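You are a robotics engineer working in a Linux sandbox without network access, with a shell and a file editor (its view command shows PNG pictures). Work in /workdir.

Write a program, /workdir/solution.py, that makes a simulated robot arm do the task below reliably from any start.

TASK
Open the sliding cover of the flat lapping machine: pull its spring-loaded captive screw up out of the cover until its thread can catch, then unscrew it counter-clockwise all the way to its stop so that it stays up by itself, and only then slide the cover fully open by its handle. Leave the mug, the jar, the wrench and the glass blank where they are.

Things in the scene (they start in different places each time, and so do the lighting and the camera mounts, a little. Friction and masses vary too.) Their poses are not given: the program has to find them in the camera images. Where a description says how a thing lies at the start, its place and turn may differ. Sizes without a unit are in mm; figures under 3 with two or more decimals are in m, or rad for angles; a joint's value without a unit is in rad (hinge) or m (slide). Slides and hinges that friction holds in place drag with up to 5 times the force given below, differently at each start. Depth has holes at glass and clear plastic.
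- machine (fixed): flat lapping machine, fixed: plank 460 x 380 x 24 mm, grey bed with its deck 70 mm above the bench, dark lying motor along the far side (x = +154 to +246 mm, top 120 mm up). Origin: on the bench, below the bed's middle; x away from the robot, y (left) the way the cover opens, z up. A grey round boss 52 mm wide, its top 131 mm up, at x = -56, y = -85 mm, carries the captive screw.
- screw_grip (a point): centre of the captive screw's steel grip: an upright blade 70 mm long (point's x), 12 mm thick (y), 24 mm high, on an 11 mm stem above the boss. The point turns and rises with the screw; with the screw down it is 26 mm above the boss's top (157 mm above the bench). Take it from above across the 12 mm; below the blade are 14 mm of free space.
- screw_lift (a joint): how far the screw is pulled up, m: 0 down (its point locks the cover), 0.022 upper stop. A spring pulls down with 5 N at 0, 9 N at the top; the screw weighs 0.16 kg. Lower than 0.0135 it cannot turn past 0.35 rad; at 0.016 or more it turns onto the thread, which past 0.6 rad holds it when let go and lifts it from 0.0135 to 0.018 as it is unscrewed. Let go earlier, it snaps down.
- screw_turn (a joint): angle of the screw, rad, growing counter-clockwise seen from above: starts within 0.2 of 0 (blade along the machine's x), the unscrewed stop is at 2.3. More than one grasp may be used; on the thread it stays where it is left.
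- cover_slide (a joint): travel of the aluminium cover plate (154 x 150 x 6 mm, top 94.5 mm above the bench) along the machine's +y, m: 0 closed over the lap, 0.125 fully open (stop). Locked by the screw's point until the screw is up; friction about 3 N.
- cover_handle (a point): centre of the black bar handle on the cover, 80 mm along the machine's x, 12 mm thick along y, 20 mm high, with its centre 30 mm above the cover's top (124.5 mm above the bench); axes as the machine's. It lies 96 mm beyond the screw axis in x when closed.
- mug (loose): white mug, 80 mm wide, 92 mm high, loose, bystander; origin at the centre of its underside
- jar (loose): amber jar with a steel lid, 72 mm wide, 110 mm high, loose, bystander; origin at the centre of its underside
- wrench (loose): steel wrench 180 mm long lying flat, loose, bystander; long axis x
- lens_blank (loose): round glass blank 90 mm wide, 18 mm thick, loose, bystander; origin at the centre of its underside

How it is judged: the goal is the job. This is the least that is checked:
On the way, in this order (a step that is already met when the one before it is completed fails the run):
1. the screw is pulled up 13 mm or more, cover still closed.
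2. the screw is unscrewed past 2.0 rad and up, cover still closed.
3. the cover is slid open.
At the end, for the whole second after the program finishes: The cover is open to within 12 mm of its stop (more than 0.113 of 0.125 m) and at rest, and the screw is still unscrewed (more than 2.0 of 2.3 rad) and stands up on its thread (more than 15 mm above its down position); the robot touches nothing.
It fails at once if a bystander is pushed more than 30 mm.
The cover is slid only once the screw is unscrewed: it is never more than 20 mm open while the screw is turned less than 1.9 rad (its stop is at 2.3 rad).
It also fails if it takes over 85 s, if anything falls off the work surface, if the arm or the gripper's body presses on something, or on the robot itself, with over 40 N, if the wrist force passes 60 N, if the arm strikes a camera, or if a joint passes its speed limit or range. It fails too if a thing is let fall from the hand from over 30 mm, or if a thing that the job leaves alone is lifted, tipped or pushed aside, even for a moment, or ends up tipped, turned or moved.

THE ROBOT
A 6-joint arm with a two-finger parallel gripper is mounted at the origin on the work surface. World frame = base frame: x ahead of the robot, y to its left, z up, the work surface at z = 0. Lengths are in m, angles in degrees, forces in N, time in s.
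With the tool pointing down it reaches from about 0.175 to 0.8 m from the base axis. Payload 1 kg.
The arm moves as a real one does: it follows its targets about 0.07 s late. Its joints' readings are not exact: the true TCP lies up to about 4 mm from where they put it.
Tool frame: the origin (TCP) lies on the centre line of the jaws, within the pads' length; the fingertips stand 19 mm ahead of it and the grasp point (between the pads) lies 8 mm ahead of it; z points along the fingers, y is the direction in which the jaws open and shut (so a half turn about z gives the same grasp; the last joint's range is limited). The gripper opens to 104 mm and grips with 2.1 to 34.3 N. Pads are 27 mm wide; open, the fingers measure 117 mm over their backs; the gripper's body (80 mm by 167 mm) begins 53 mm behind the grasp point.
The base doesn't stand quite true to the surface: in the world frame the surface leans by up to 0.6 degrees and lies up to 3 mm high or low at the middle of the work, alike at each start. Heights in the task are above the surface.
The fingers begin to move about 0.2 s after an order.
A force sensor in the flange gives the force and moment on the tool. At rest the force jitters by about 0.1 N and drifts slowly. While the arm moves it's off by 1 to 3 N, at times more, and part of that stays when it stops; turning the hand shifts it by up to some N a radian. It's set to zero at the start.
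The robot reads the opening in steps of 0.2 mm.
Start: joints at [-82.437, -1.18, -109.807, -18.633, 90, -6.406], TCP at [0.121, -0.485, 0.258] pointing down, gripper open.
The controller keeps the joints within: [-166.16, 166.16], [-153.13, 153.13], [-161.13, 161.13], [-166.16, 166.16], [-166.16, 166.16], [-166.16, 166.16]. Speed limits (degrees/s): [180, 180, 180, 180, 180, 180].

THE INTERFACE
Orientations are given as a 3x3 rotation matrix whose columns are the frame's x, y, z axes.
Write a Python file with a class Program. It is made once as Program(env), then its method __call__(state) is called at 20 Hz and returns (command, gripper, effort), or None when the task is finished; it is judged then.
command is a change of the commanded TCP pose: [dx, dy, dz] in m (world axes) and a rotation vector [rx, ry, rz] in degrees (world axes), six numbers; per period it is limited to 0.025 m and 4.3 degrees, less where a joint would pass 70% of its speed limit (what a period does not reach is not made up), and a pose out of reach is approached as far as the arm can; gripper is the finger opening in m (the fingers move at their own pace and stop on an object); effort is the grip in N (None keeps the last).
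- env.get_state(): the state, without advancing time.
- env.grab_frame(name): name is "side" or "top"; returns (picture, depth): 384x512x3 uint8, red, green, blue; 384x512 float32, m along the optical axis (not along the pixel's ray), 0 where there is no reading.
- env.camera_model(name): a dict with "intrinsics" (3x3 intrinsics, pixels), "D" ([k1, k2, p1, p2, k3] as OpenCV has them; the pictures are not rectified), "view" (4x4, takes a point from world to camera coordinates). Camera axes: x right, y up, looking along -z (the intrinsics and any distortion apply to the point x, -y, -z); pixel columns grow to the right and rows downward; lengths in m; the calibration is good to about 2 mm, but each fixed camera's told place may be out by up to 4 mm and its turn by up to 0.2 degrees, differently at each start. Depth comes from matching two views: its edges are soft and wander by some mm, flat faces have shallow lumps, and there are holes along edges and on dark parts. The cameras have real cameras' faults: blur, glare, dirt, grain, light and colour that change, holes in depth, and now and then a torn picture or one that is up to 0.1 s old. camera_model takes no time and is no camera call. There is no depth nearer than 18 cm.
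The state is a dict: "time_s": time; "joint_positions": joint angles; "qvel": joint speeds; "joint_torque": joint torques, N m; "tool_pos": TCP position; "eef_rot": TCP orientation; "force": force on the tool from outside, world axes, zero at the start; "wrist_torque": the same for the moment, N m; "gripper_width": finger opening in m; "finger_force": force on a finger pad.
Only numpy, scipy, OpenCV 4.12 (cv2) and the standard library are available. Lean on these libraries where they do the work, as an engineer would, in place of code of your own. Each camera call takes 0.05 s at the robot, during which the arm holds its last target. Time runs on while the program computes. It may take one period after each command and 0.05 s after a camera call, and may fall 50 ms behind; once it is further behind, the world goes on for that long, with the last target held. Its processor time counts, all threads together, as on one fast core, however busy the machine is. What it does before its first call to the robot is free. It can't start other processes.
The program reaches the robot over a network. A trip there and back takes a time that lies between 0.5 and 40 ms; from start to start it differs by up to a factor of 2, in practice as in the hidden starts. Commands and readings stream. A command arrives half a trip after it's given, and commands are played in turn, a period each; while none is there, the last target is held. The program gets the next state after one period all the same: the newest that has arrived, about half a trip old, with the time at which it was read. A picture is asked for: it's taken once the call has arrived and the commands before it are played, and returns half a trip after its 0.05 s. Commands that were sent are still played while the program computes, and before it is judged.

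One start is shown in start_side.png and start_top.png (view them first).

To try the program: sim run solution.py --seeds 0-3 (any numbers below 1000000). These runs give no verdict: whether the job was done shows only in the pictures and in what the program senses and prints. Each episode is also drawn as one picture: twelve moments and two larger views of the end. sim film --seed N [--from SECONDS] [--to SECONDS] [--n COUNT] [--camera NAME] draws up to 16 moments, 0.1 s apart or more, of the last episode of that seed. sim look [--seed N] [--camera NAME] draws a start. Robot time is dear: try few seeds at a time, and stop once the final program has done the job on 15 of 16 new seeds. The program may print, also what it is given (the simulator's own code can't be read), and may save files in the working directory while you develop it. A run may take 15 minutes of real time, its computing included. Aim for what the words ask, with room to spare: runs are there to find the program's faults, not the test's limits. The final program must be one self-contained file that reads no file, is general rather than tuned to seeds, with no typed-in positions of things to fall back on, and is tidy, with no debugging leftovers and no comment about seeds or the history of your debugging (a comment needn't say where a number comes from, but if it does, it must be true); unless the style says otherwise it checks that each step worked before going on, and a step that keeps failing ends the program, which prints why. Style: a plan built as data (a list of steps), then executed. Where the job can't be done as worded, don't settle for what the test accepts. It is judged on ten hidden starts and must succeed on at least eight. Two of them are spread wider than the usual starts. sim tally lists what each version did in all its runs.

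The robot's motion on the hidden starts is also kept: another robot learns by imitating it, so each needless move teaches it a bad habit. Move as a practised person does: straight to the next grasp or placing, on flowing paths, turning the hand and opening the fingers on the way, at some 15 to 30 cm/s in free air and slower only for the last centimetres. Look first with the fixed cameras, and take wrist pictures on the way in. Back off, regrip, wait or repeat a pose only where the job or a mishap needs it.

View /workdir/start_side.png

View /workdir/start_top.png

```bash
cd /workdir; ls -la; sim --help; sim run --help; sim look --help; sim film --help; nproc; python3 -V
```

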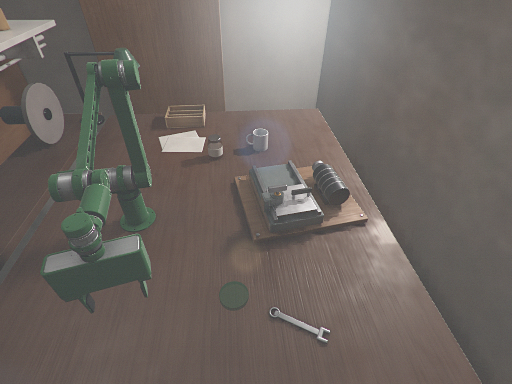

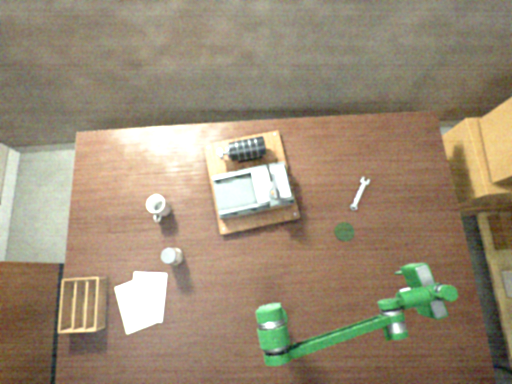

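```text
total 576
drwxr-xr-x  3 agent agent   4096 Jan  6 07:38 .
drwxr-xr-x 23 root  root    4096 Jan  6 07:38 ..
drwxr-xr-x  2 agent agent   4096 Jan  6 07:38 pics
-rw-r--r--  1 agent agent 287560 Jan  1  1970 start_side.png
-rw-r--r--  1 agent agent 282741 Jan  1  1970 start_top.png
usage: sim [-h] {run,look,film,tally} ...

positional arguments:
  {run,look,film,tally}

options:
  -h, --help            show this help message and exit
usage: sim run [-h] [--seeds SEEDS] [--film] program

positional arguments:
  program

options:
  -h, --help     show this help message and exit
  --seeds SEEDS
  --film
usage: sim look [-h] [--seed SEED] [--camera CAMERA]

options:
  -h, --help       show this help message and exit
  --seed SEED
  --camera CAMERA
usage: sim film [-h] [--seed SEED] [--from START] [--to STOP] [--n N]
                [--camera CAMERA]

options:
  -h, --help       show this help message and exit
  --seed SEED
  --from START
  --to STOP
  --n N
  --camera CAMERA
4
Python 3.13.15
```

```bash
cd /workdir; mkdir -p dev data; cat > dev/cap.py <<'E'
import numpy as np, pickle, time, os
class Program:
    def __init__(s, env):
        s.env=env
    def __call__(s, st):
        e=s.env
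        d={'state':st,'cam':{n:e.camera_model(n) for n in ('side','top')},'fr':{'side':[],'top':[]}}
        for i in range(6):
            for n in ('side','top'):
                d['fr'][n].append(e.grab_frame(n))
        k=len(os.listdir('/workdir/data'))
        pickle.dump(d,open('/workdir/data/c_%d.pkl'%(time.time()*1000),'wb'))
        print(st); print(d['cam'])
        return None
E
sim run dev/cap.py --seeds 0-1; ls data pics
```

```text
seed 0: ran (1.95 s)
  peaks (forces smoothed over 0.04 s; joint_speed as a share of its limit): {'wrist_N': 0.27, 'joint_speed': 0.0}
  printed:
    {'time_s': 0.0, 'joint_positions': array([ -82.55698188,   -1.09849811, -110.02577983,  -18.33941948,
             90.02187973,   -6.40845169]), 'qvel': array([ 0.03462567, -0.10413858,  0.11589265, -0.60432422, -0.05983379,
            0.0021586 ]), 'joint_torque': array([ 4.54767720e-02, -8.42873353e+00,  9.11166831e+00, -1.81933222e+00,
            2.95848177e-04,  2.82754296e-03]), 'tool_pos': array([ 0.11947302, -0.48344119,  0.25409973]), 'eef_rot': array([[ 2.39399021e-01, -9.70920803e-01, -9.50419555e-04],
           [-9.70868179e-01, -2.39396053e-01,  1.02229705e-02],
           [-1.01532214e-02, -1.52463703e-03, -9.99947292e-01]]), 'force': array([0., 0., 0.]), 'wrist_torque': array([-4.72677921e-05, -6.65072936e-04,  4.02309536e-04]), 'finger_force': 0.0, 'gripper_width': 0.10367900000000001}
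    {'side': {'intrinsics': array([[292.944,   0.   , 257.092],
           [  0.   , 292.984, 187.996],
           [  0.   ,   0.   ,   1.   ]]), 'D': array([-0.03299,  0.0374 ,  0.00034, -0.00014, -0.01302]), 'view': array([[ 0.99351354, -0.11361674,  0.00469878, -0.48670905],
           [ 0.06768581,  0.62406697,  0.77843371, -0.13299564],
           [-0.09137546, -0.7730664 ,  0.62770923, -1.15459497],
           [ 0.        ,  0.        ,  0.        ,  1.        ]])}, 'top': {'intrinsics': array([[265.82857143,   0.        , 260.52857143],
           [  0.        , 265.82857143, 208.41428571],
           [  0.        ,   0.        ,   1.        ]]), 'D': array([-0.0284,  0.    ,  0.    ,  0.    ,  0.    ]), 'view': array([[-2.24194852e-02, -9.99748621e-01,  2.49456894e-04,
             2.42482720e-02],
           [ 9.73858444e-01, -2.17824762e-02,  2.26108946e-01,
            -5.00787920e-01],
           [-2.26046673e-01,  5.31218187e-03,  9.74101988e-01,
            -1.14485044e+00],
           [ 0.00000000e+00,  0.00000000e+00,  0.00000000e+00,
             1.00000000e+00]])}}
seed 1: ran (1.93 s)
  peaks (forces smoothed over 0.04 s; joint_speed as a share of its limit): {'wrist_N': 0.27, 'joint_speed': 0.0}
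  printed:
    {'time_s': 0.0, 'joint_positions': array([ -82.55686761,   -1.09839338, -110.0259392 ,  -18.33953322,
             90.02191201,   -6.40814943]), 'qvel': array([-0.01815773, -0.06692996,  0.12715044, -0.57573346,  0.08704594,
            0.06875913]), 'joint_torque': array([ 4.69804083e-02, -8.43782601e+00,  9.11510013e+00, -1.81830249e+00,
            7.95804450e-03,  6.51104085e-03]), 'tool_pos': array([ 0.11947404, -0.48344055,  0.25409774]), 'eef_rot': array([[ 2.39395832e-01, -9.70921589e-01, -9.50221183e-04],
           [-9.70868939e-01, -2.39392858e-01,  1.02256434e-02],
           [-1.01557741e-02, -1.52543617e-03, -9.99947265e-01]]), 'force': array([0., 0., 0.]), 'wrist_torque': array([0.00770857, 0.00513875, 0.00290468]), 'finger_force': 0.0, 'gripper_width': 0.10367900000000001}
    {'side': {'intrinsics': array([[292.944,   0.   , 257.092],
           [  0.   , 292.984, 187.996],
           [  0.   ,   0.   ,   1.   ]]), 'D': array([-0.03299,  0.0374 ,  0.00034, -0.00014, -0.01302]), 'view': array([[ 0.99055226, -0.13489771, -0.02467461, -0.47682701],
           [ 0.10480738,  0.62864694,  0.77059616, -0.15690736],
           [-0.08844004, -0.76590184,  0.63684592, -1.15501101],
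           [ 0.        ,  0.        ,  0.        ,  1.        ]])}, 'top': {'intrinsics': array([[265.82857143,   0.        , 260.52857143],
           [  0.        , 265.82857143, 208.41428571],
           [  0.        ,   0.        ,   1.        ]]), 'D': array([-0.0284,  0.    ,  0.    ,  0.    ,  0.    ]), 'view': array([[-0.03828742, -0.99924721, -0.00625189,  0.04529887],
           [ 0.9716455 , -0.03868921,  0.23325557, -0.49911868],
           [-0.23332186,  0.00285614,  0.97239537, -1.1666082 ],
           [ 0.        ,  0.        ,  0.        ,  1.        ]])}}
2 run
data:
c_1799221154620.pkl
c_1799221154675.pkl

pics:
```

```bash
cd /workdir; cat > dev/common.py <<'E'
import numpy as np, cv2, pickle, glob
def load():
    return [pickle.load(open(f,'rb')) for f in sorted(glob.glob('/workdir/data/c_*.pkl'))]
def rays(cam):
    u,v=np.meshgrid(np.arange(512.),np.arange(384.))
    p=cv2.undistortPoints(np.stack([u,v],-1).reshape(-1,1,2),cam['intrinsics'],cam['D']).reshape(384,512,2)
    return np.dstack([p[...,0],-p[...,1],-np.ones((384,512))])
def cloud(cam,d):
    T=np.linalg.inv(cam['view'])
    return (rays(cam)*d[...,None])@T[:3,:3].T+T[:3,3]
def proj(cam,P):
    P=np.asarray(P,float).reshape(-1,3)
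    c=P@cam['view'][:3,:3].T+cam['view'][:3,3]
    c=c*[1,-1,-1]
    return cv2.projectPoints(c,np.zeros(3),np.zeros(3),cam['intrinsics'],cam['D'])[0].reshape(-1,2)
E
cat > dev/v1.py <<'E'
from common import *
D=load()
for i,d in enumerate(D[:2]):
    rows=[]
    for n in ('side','top'):
        cam=d['cam'][n]
        print(n,np.linalg.inv(cam['view'])[:3,3])
        c=proj(cam,[0.55,0.03,0.07])[0].astype(int)
        sl=np.s_[c[1]-65:c[1]+65,c[0]-80:c[0]+80]
        ims=np.array([f[0] for f in d['fr'][n]]); ds=np.array([f[1] for f in d['fr'][n]])
        dm=np.ma.median(np.ma.masked_equal(ds,0),0).filled(0)
        o=[np.median(ims,0).astype(np.uint8)[...,::-1][sl]]
        for dd in (ds[0],dm):
            z=cloud(cam,dd)[...,2]
            cm=cv2.applyColorMap(np.clip((z+0.01)/0.19*255,0,255).astype(np.uint8),cv2.COLORMAP_TURBO); cm[dd==0]=0
            o.append(cm[sl])
        rows.append(cv2.resize(np.hstack(o),None,fx=4,fy=4,interpolation=cv2.INTER_NEAREST))
    cv2.imwrite(f'/workdir/pics/v{i}.png',np.vstack(rows))
E
cd dev; python3 v1.py
```

View /workdir/pics/v0.png

View /workdir/pics/v1.png

```text
side [ 0.3866179  -0.8503086   0.84471074]
top [0.21450561 0.02928625 1.25110982]
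side [ 0.3870523  -0.86487868  0.83056515]
top [0.22945054 0.01941543 1.22842767]
```

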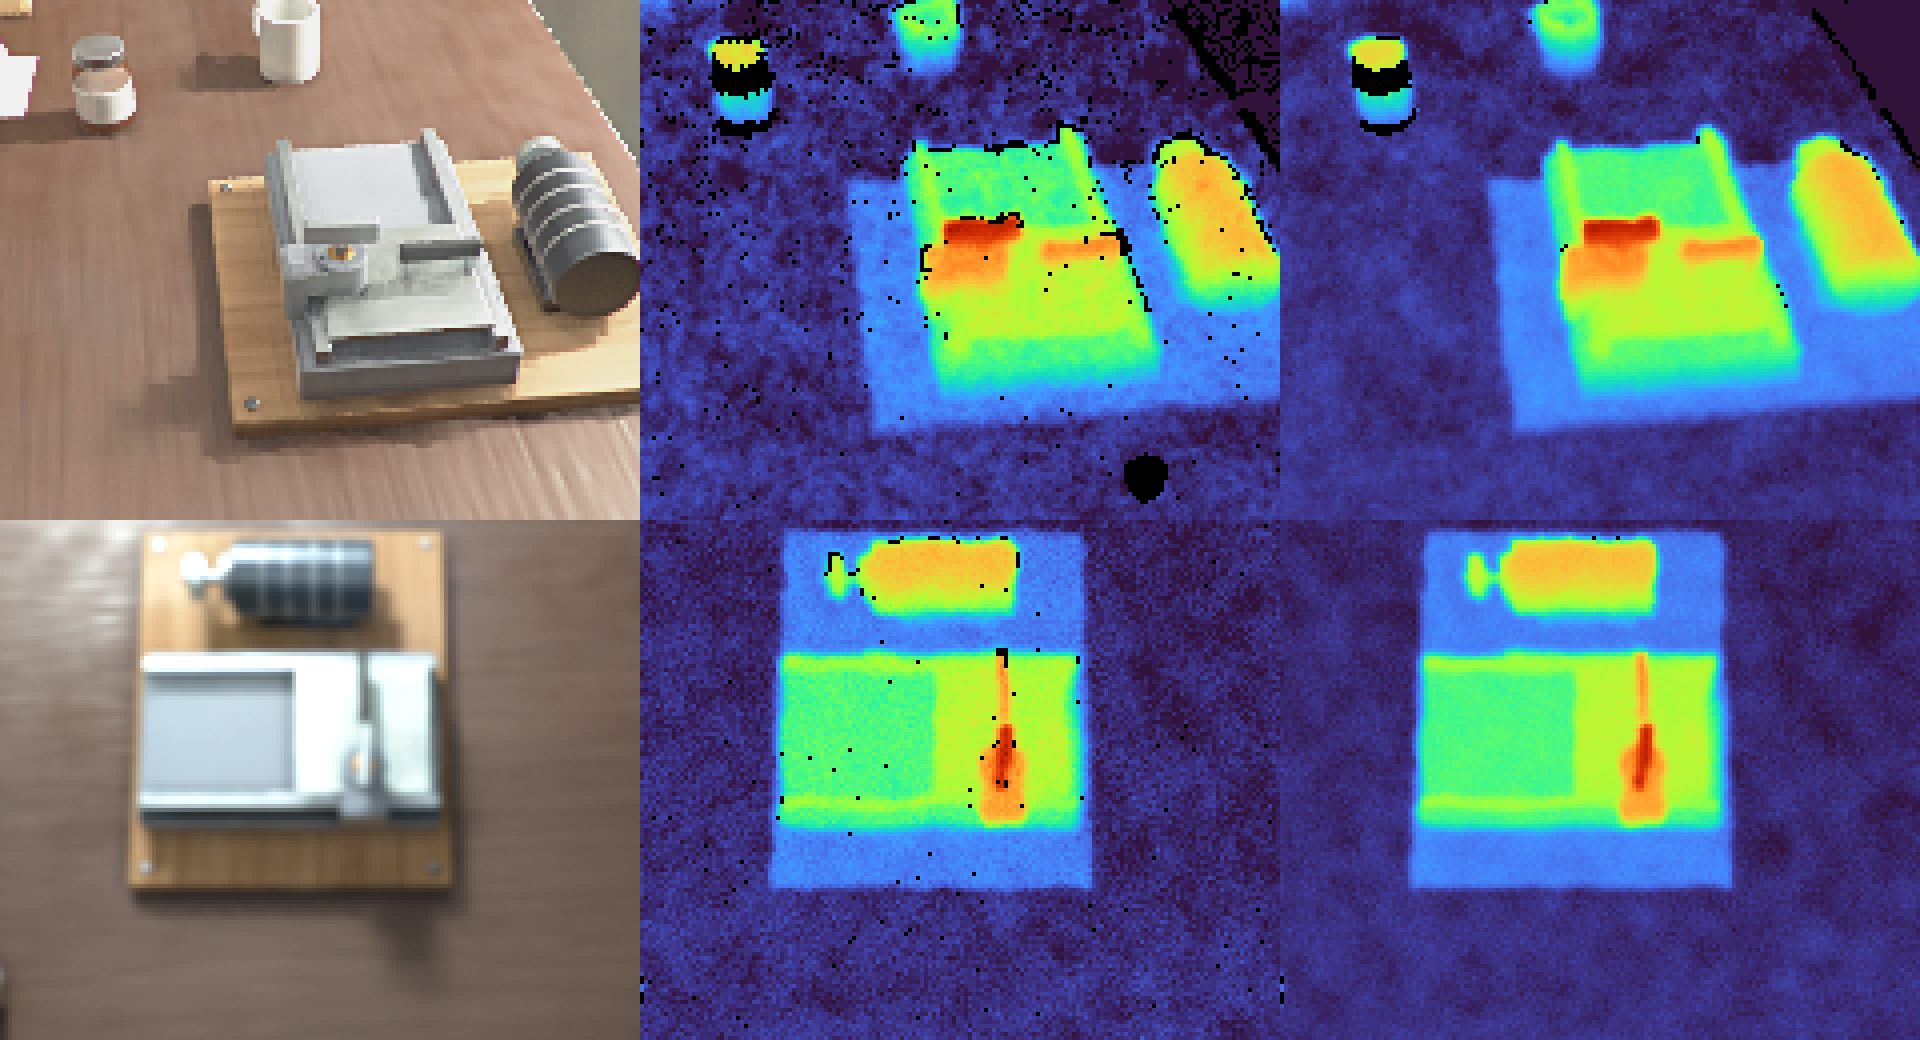

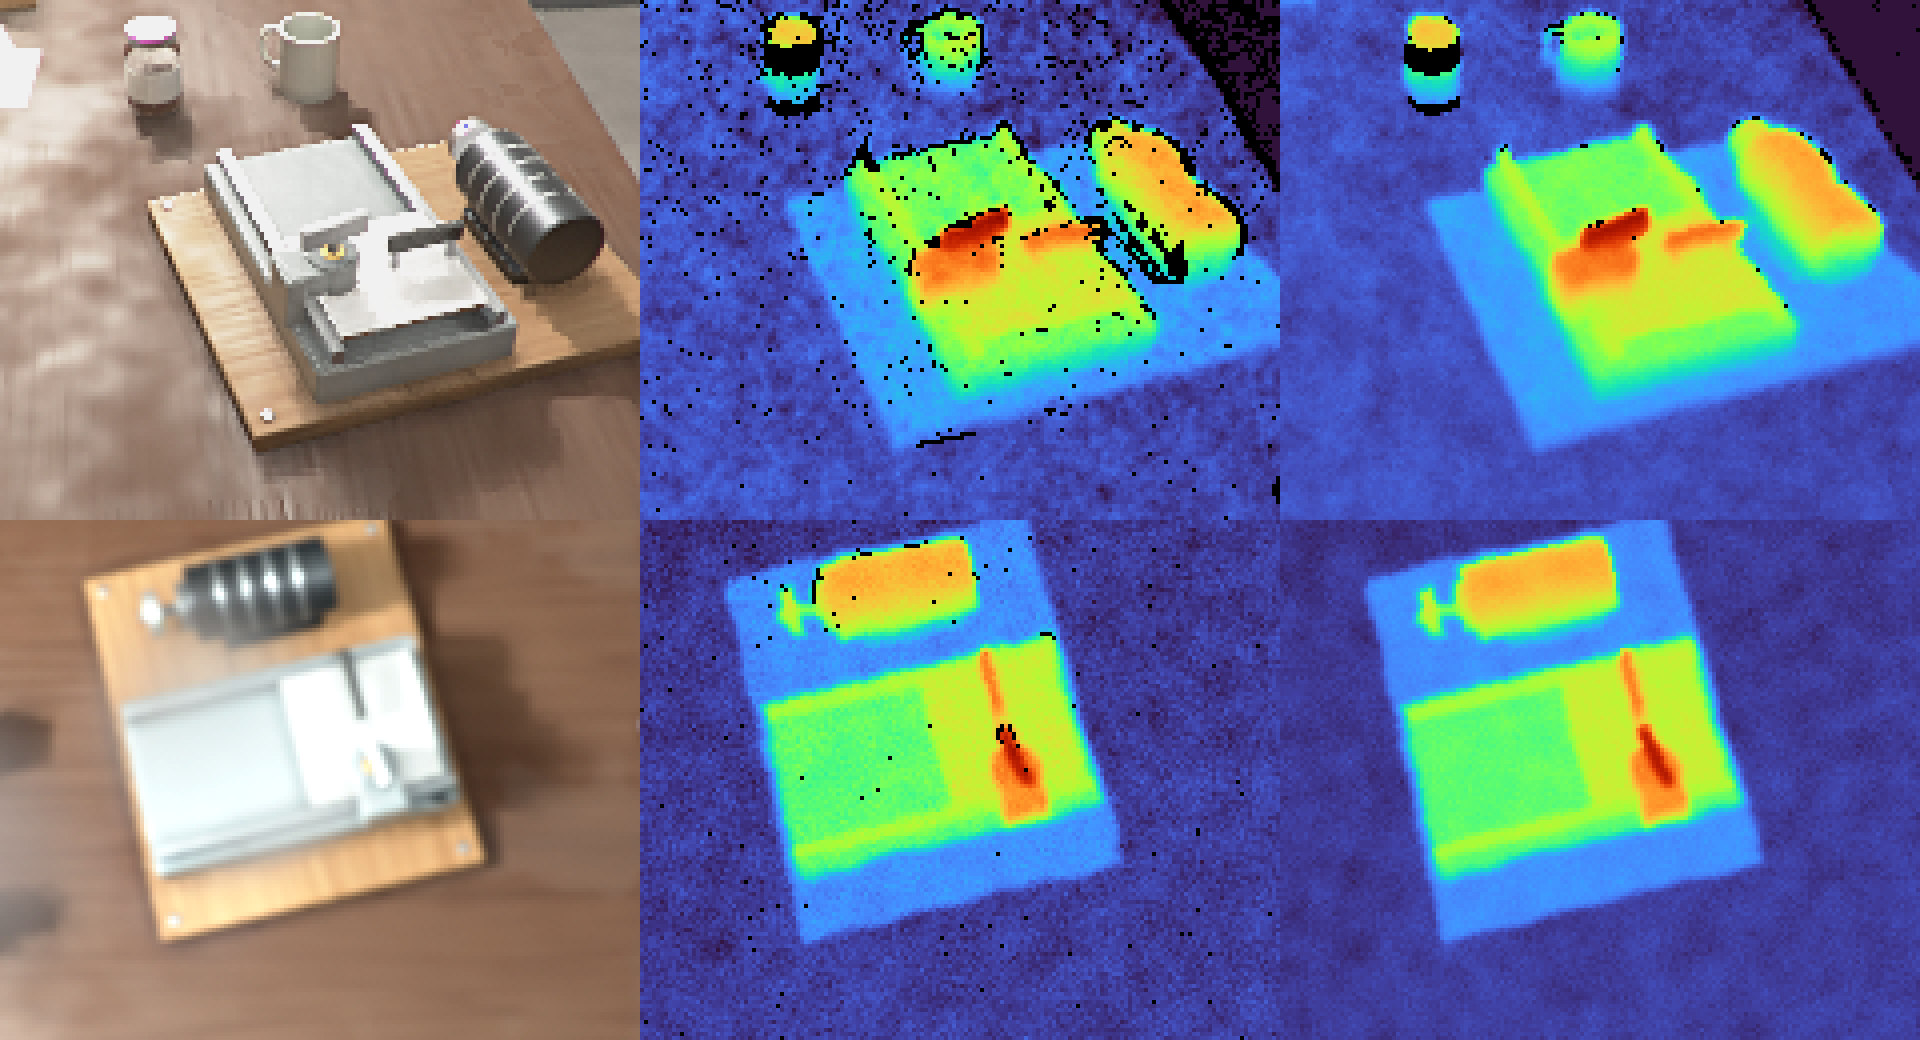

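```bash
cd /workdir; sed -i 's/range(6)/range(4)/; s/print(st); print(d\[.cam.\])/pass/' dev/cap.py; sim run dev/cap.py --seeds 2-15 | grep -c ran; cat > dev/v2.py <<'E'
from common import *
D=load()
t=[]
for d in D:
    cam=d['cam']['top']
    dd=d['fr']['top'][0][1]
    z=cloud(cam,dd)[...,2]
    cm=cv2.applyColorMap(np.clip((z+0.01)/0.19*255,0,255).astype(np.uint8),cv2.COLORMAP_TURBO); cm[dd==0]=0
    t.append(cv2.resize(cm[90:330,100:420],None,fx=1.5,fy=1.5))
cv2.imwrite('/workdir/pics/all.png',np.vstack([np.hstack(t[i:i+4]) for i in range(0,16,4)]))
E
cd dev; python3 v2.py
```

View /workdir/pics/all.png

```text
14
```

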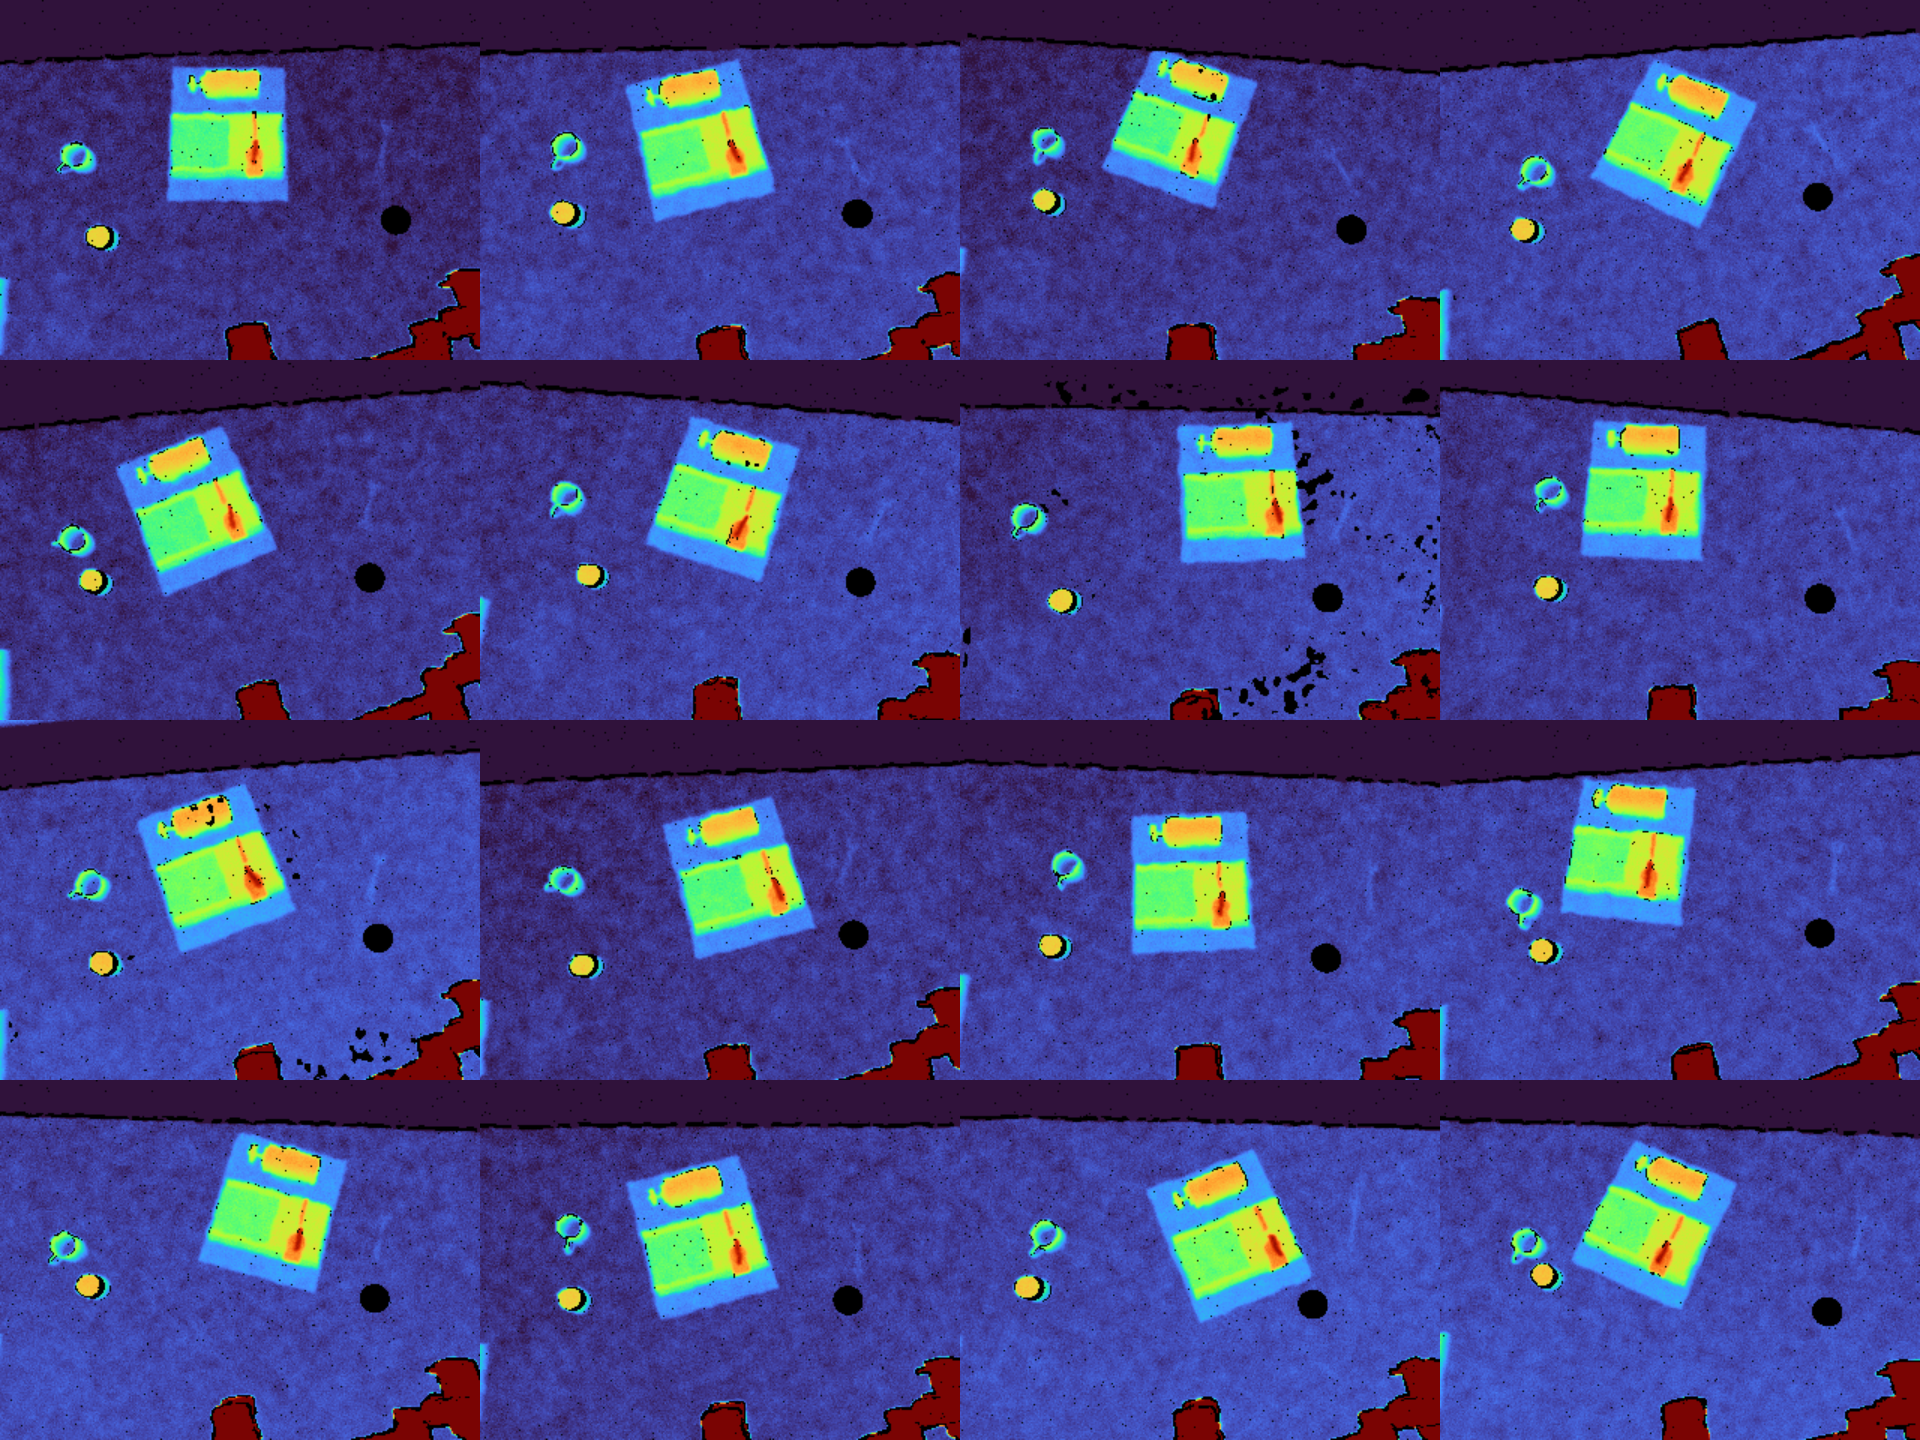

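```bash
cd /workdir/dev; cat > v3.py <<'E'
from common import *
from scipy import ndimage as ndi
D=load()
agg={'side':[],'top':[]}
poses=[]
for i,d in enumerate(D):
    out=[]
    Q={}
    for n in ('top','side'):
        cam=d['cam'][n]
        ds=np.array([f[1] for f in d['fr'][n]])
        dm=np.ma.median(np.ma.masked_equal(ds,0),0).filled(0)
        P=cloud(cam,dm)[dm>0]
        P=P[(P[:,0]>0.1)&(P[:,0]<0.95)&(abs(P[:,1])<0.5)&(P[:,2]<0.2)&(P[:,2]>-0.03)]
        A=np.c_[P[:,0]-0.5,P[:,1],np.ones(len(P))]; c=np.zeros(3)
        for t in (0.015,0.008,0.005,0.005):
            m=abs(P[:,2]-A@c)<t; c=np.linalg.lstsq(A[m],P[m,2],rcond=None)[0]
        P[:,2]-=A@c
        Q[n]=P
        out+= [np.degrees(c[0]),np.degrees(c[1]),c[2]*1000,P[m,2].std()*1000]
    P=Q['top']
    g=np.zeros((200,220),np.uint8); ij=((P[:,:2]-[0,-0.55])/0.005).astype(int); m=(P[:,2]>0.015)
    g[ij[m,0],ij[m,1]]=1; g=cv2.morphologyEx(g,cv2.MORPH_CLOSE,np.ones((3,3)))
    l,k=ndi.label(g); b=np.argmax(np.bincount(l.ravel())[1:])+1
    S=P[m&(l[ij[:,0],ij[:,1]]==b)]
    (cx,cy),(w,h),a=cv2.minAreaRect(S[:,:2].astype(np.float32))
    if w<h: a+=90
    a=(a+90)%180-90
    R=np.array([[np.cos(np.radians(a)),-np.sin(np.radians(a))],[np.sin(np.radians(a)),np.cos(np.radians(a))]])
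    s=[]
    for n in Q:
        P=Q[n].copy(); P[:,:2]=(P[:,:2]-[cx,cy])@R
        agg[n].append(P)
        B=P[(P[:,2]>0.148)&(abs(P[:,0])<0.25)&(abs(P[:,1])<0.2)]
        s+=list(B.mean(0)*1000)
    print(i,np.round(out,2),np.round([cx,cy,a,max(w,h),min(w,h)],3),np.round(s,1))
pickle.dump(agg,open('agg.pkl','wb'))
E
python3 -c "import matplotlib; print(matplotlib.__version__)"; python3 -c "
import numpy; numpy.set_printoptions(linewidth=200,suppress=True); exec(open('v3.py').read())"
```

```text
0 [-0.28  0.09 -3.3   1.74 -0.33 -0.14 -2.06  1.81] [ 0.672  0.065 -2.26   0.462  0.384] [-112.9  -85.1  158.6 -115.8  -93.6  158.5]
1 [-0.2  -0.07  1.02  1.65 -0.38 -0.03  5.64  1.75] [ 0.651  0.085 13.053  0.471  0.383] [-121.4  -85.1  158.9 -125.   -92.   158.2]
2 [-0.26 -0.15 -1.32  1.85 -0.3  -0.02 -0.66  1.92] [  0.693   0.112 -15.497   0.468   0.392] [-118.5  -84.3  158.9 -120.9  -83.5  157.9]
3 [-0.09 -0.15  3.09  1.86  0.01 -0.05  4.53  1.94] [  0.647   0.018 -30.21    0.466   0.387] [-120.4  -86.6  158.9 -115.8  -87.5  157.8]
4 [-0.23 -0.08 -1.53  1.85 -0.16 -0.04  4.34  1.89] [ 0.623  0.156 17.401  0.465  0.382] [-120.2  -83.4  157.9 -116.3  -86.9  157.9]
5 [-0.21 -0.24  1.93  1.83 -0.17 -0.34 -1.38  1.88] [  0.633   0.045 -12.697   0.465   0.387] [-120.8  -85.3  160.1 -117.3  -84.4  157.7]
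6 [-0.17 -0.32  1.66  1.83 -0.08 -0.21  2.76  1.94] [ 0.677 -0.106  4.484  0.466  0.387] [-119.4  -85.   159.9 -117.2  -83.   160.2]
7 [-0.11 -0.16  1.49  1.83 -0.19 -0.15  3.51  1.88] [0.667 0.174 3.299 0.469 0.385] [-120.4  -88.1  158.6 -123.9  -85.4  157.9]
8 [-0.25 -0.11  4.82  1.84 -0.3  -0.25  2.38  1.96] [ 0.629  0.081 15.276  0.467  0.385] [-121.   -82.2  159.8 -119.9  -87.4  159.7]
9 [-0.19 -0.14 -1.28  1.9  -0.33  0.06 -1.43  1.92] [ 0.599 -0.033 12.302  0.469  0.388] [-118.2  -84.9  160.1 -124.6  -80.7  160.1]
10 [-0.34 -0.18  1.5   1.86 -0.26 -0.02  6.48  1.94] [0.569 0.072 5.329 0.464 0.388] [-118.3  -83.3  159.8 -112.3  -86.6  158.6]
11 [-0.11  0.01  3.    1.84 -0.24 -0.16  1.88  1.89] [ 0.686  0.17  -9.954  0.468  0.39 ] [-121.7  -86.2  159.3 -125.4  -83.8  157.8]
12 [-0.23 -0.    3.17  1.86 -0.32  0.06  4.27  1.96] [  0.655  -0.095 -14.186   0.464   0.381] [-121.7  -87.3  159.3 -119.7  -81.9  158.5]
13 [-0.12 -0.15  0.25  1.85 -0.41 -0.09  2.91  1.94] [ 0.584  0.092 14.835  0.47   0.388] [-121.6  -85.3  160.4 -123.   -86.4  159.5]
14 [-0.24 -0.21  4.87  1.87 -0.18 -0.19 -2.72  1.92] [ 0.575 -0.069 23.232  0.463  0.391] [-118.5  -81.6  159.4 -116.6  -85.2  160. ]
15 [-0.37  0.01  4.57  1.87 -0.32 -0.12  4.28  1.9 ] [  0.614   0.127 -22.485   0.463   0.387] [-116.1  -85.6  159.9 -116.5  -92.1  158.2]
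Traceback (most recent call last):
  File "<string>", line 1, in <module>
    import matplotlib; print(matplotlib.__version__)
    ^^^^^^^^^^^^^^^^^
ModuleNotFoundError: No module named 'matplotlib'
```

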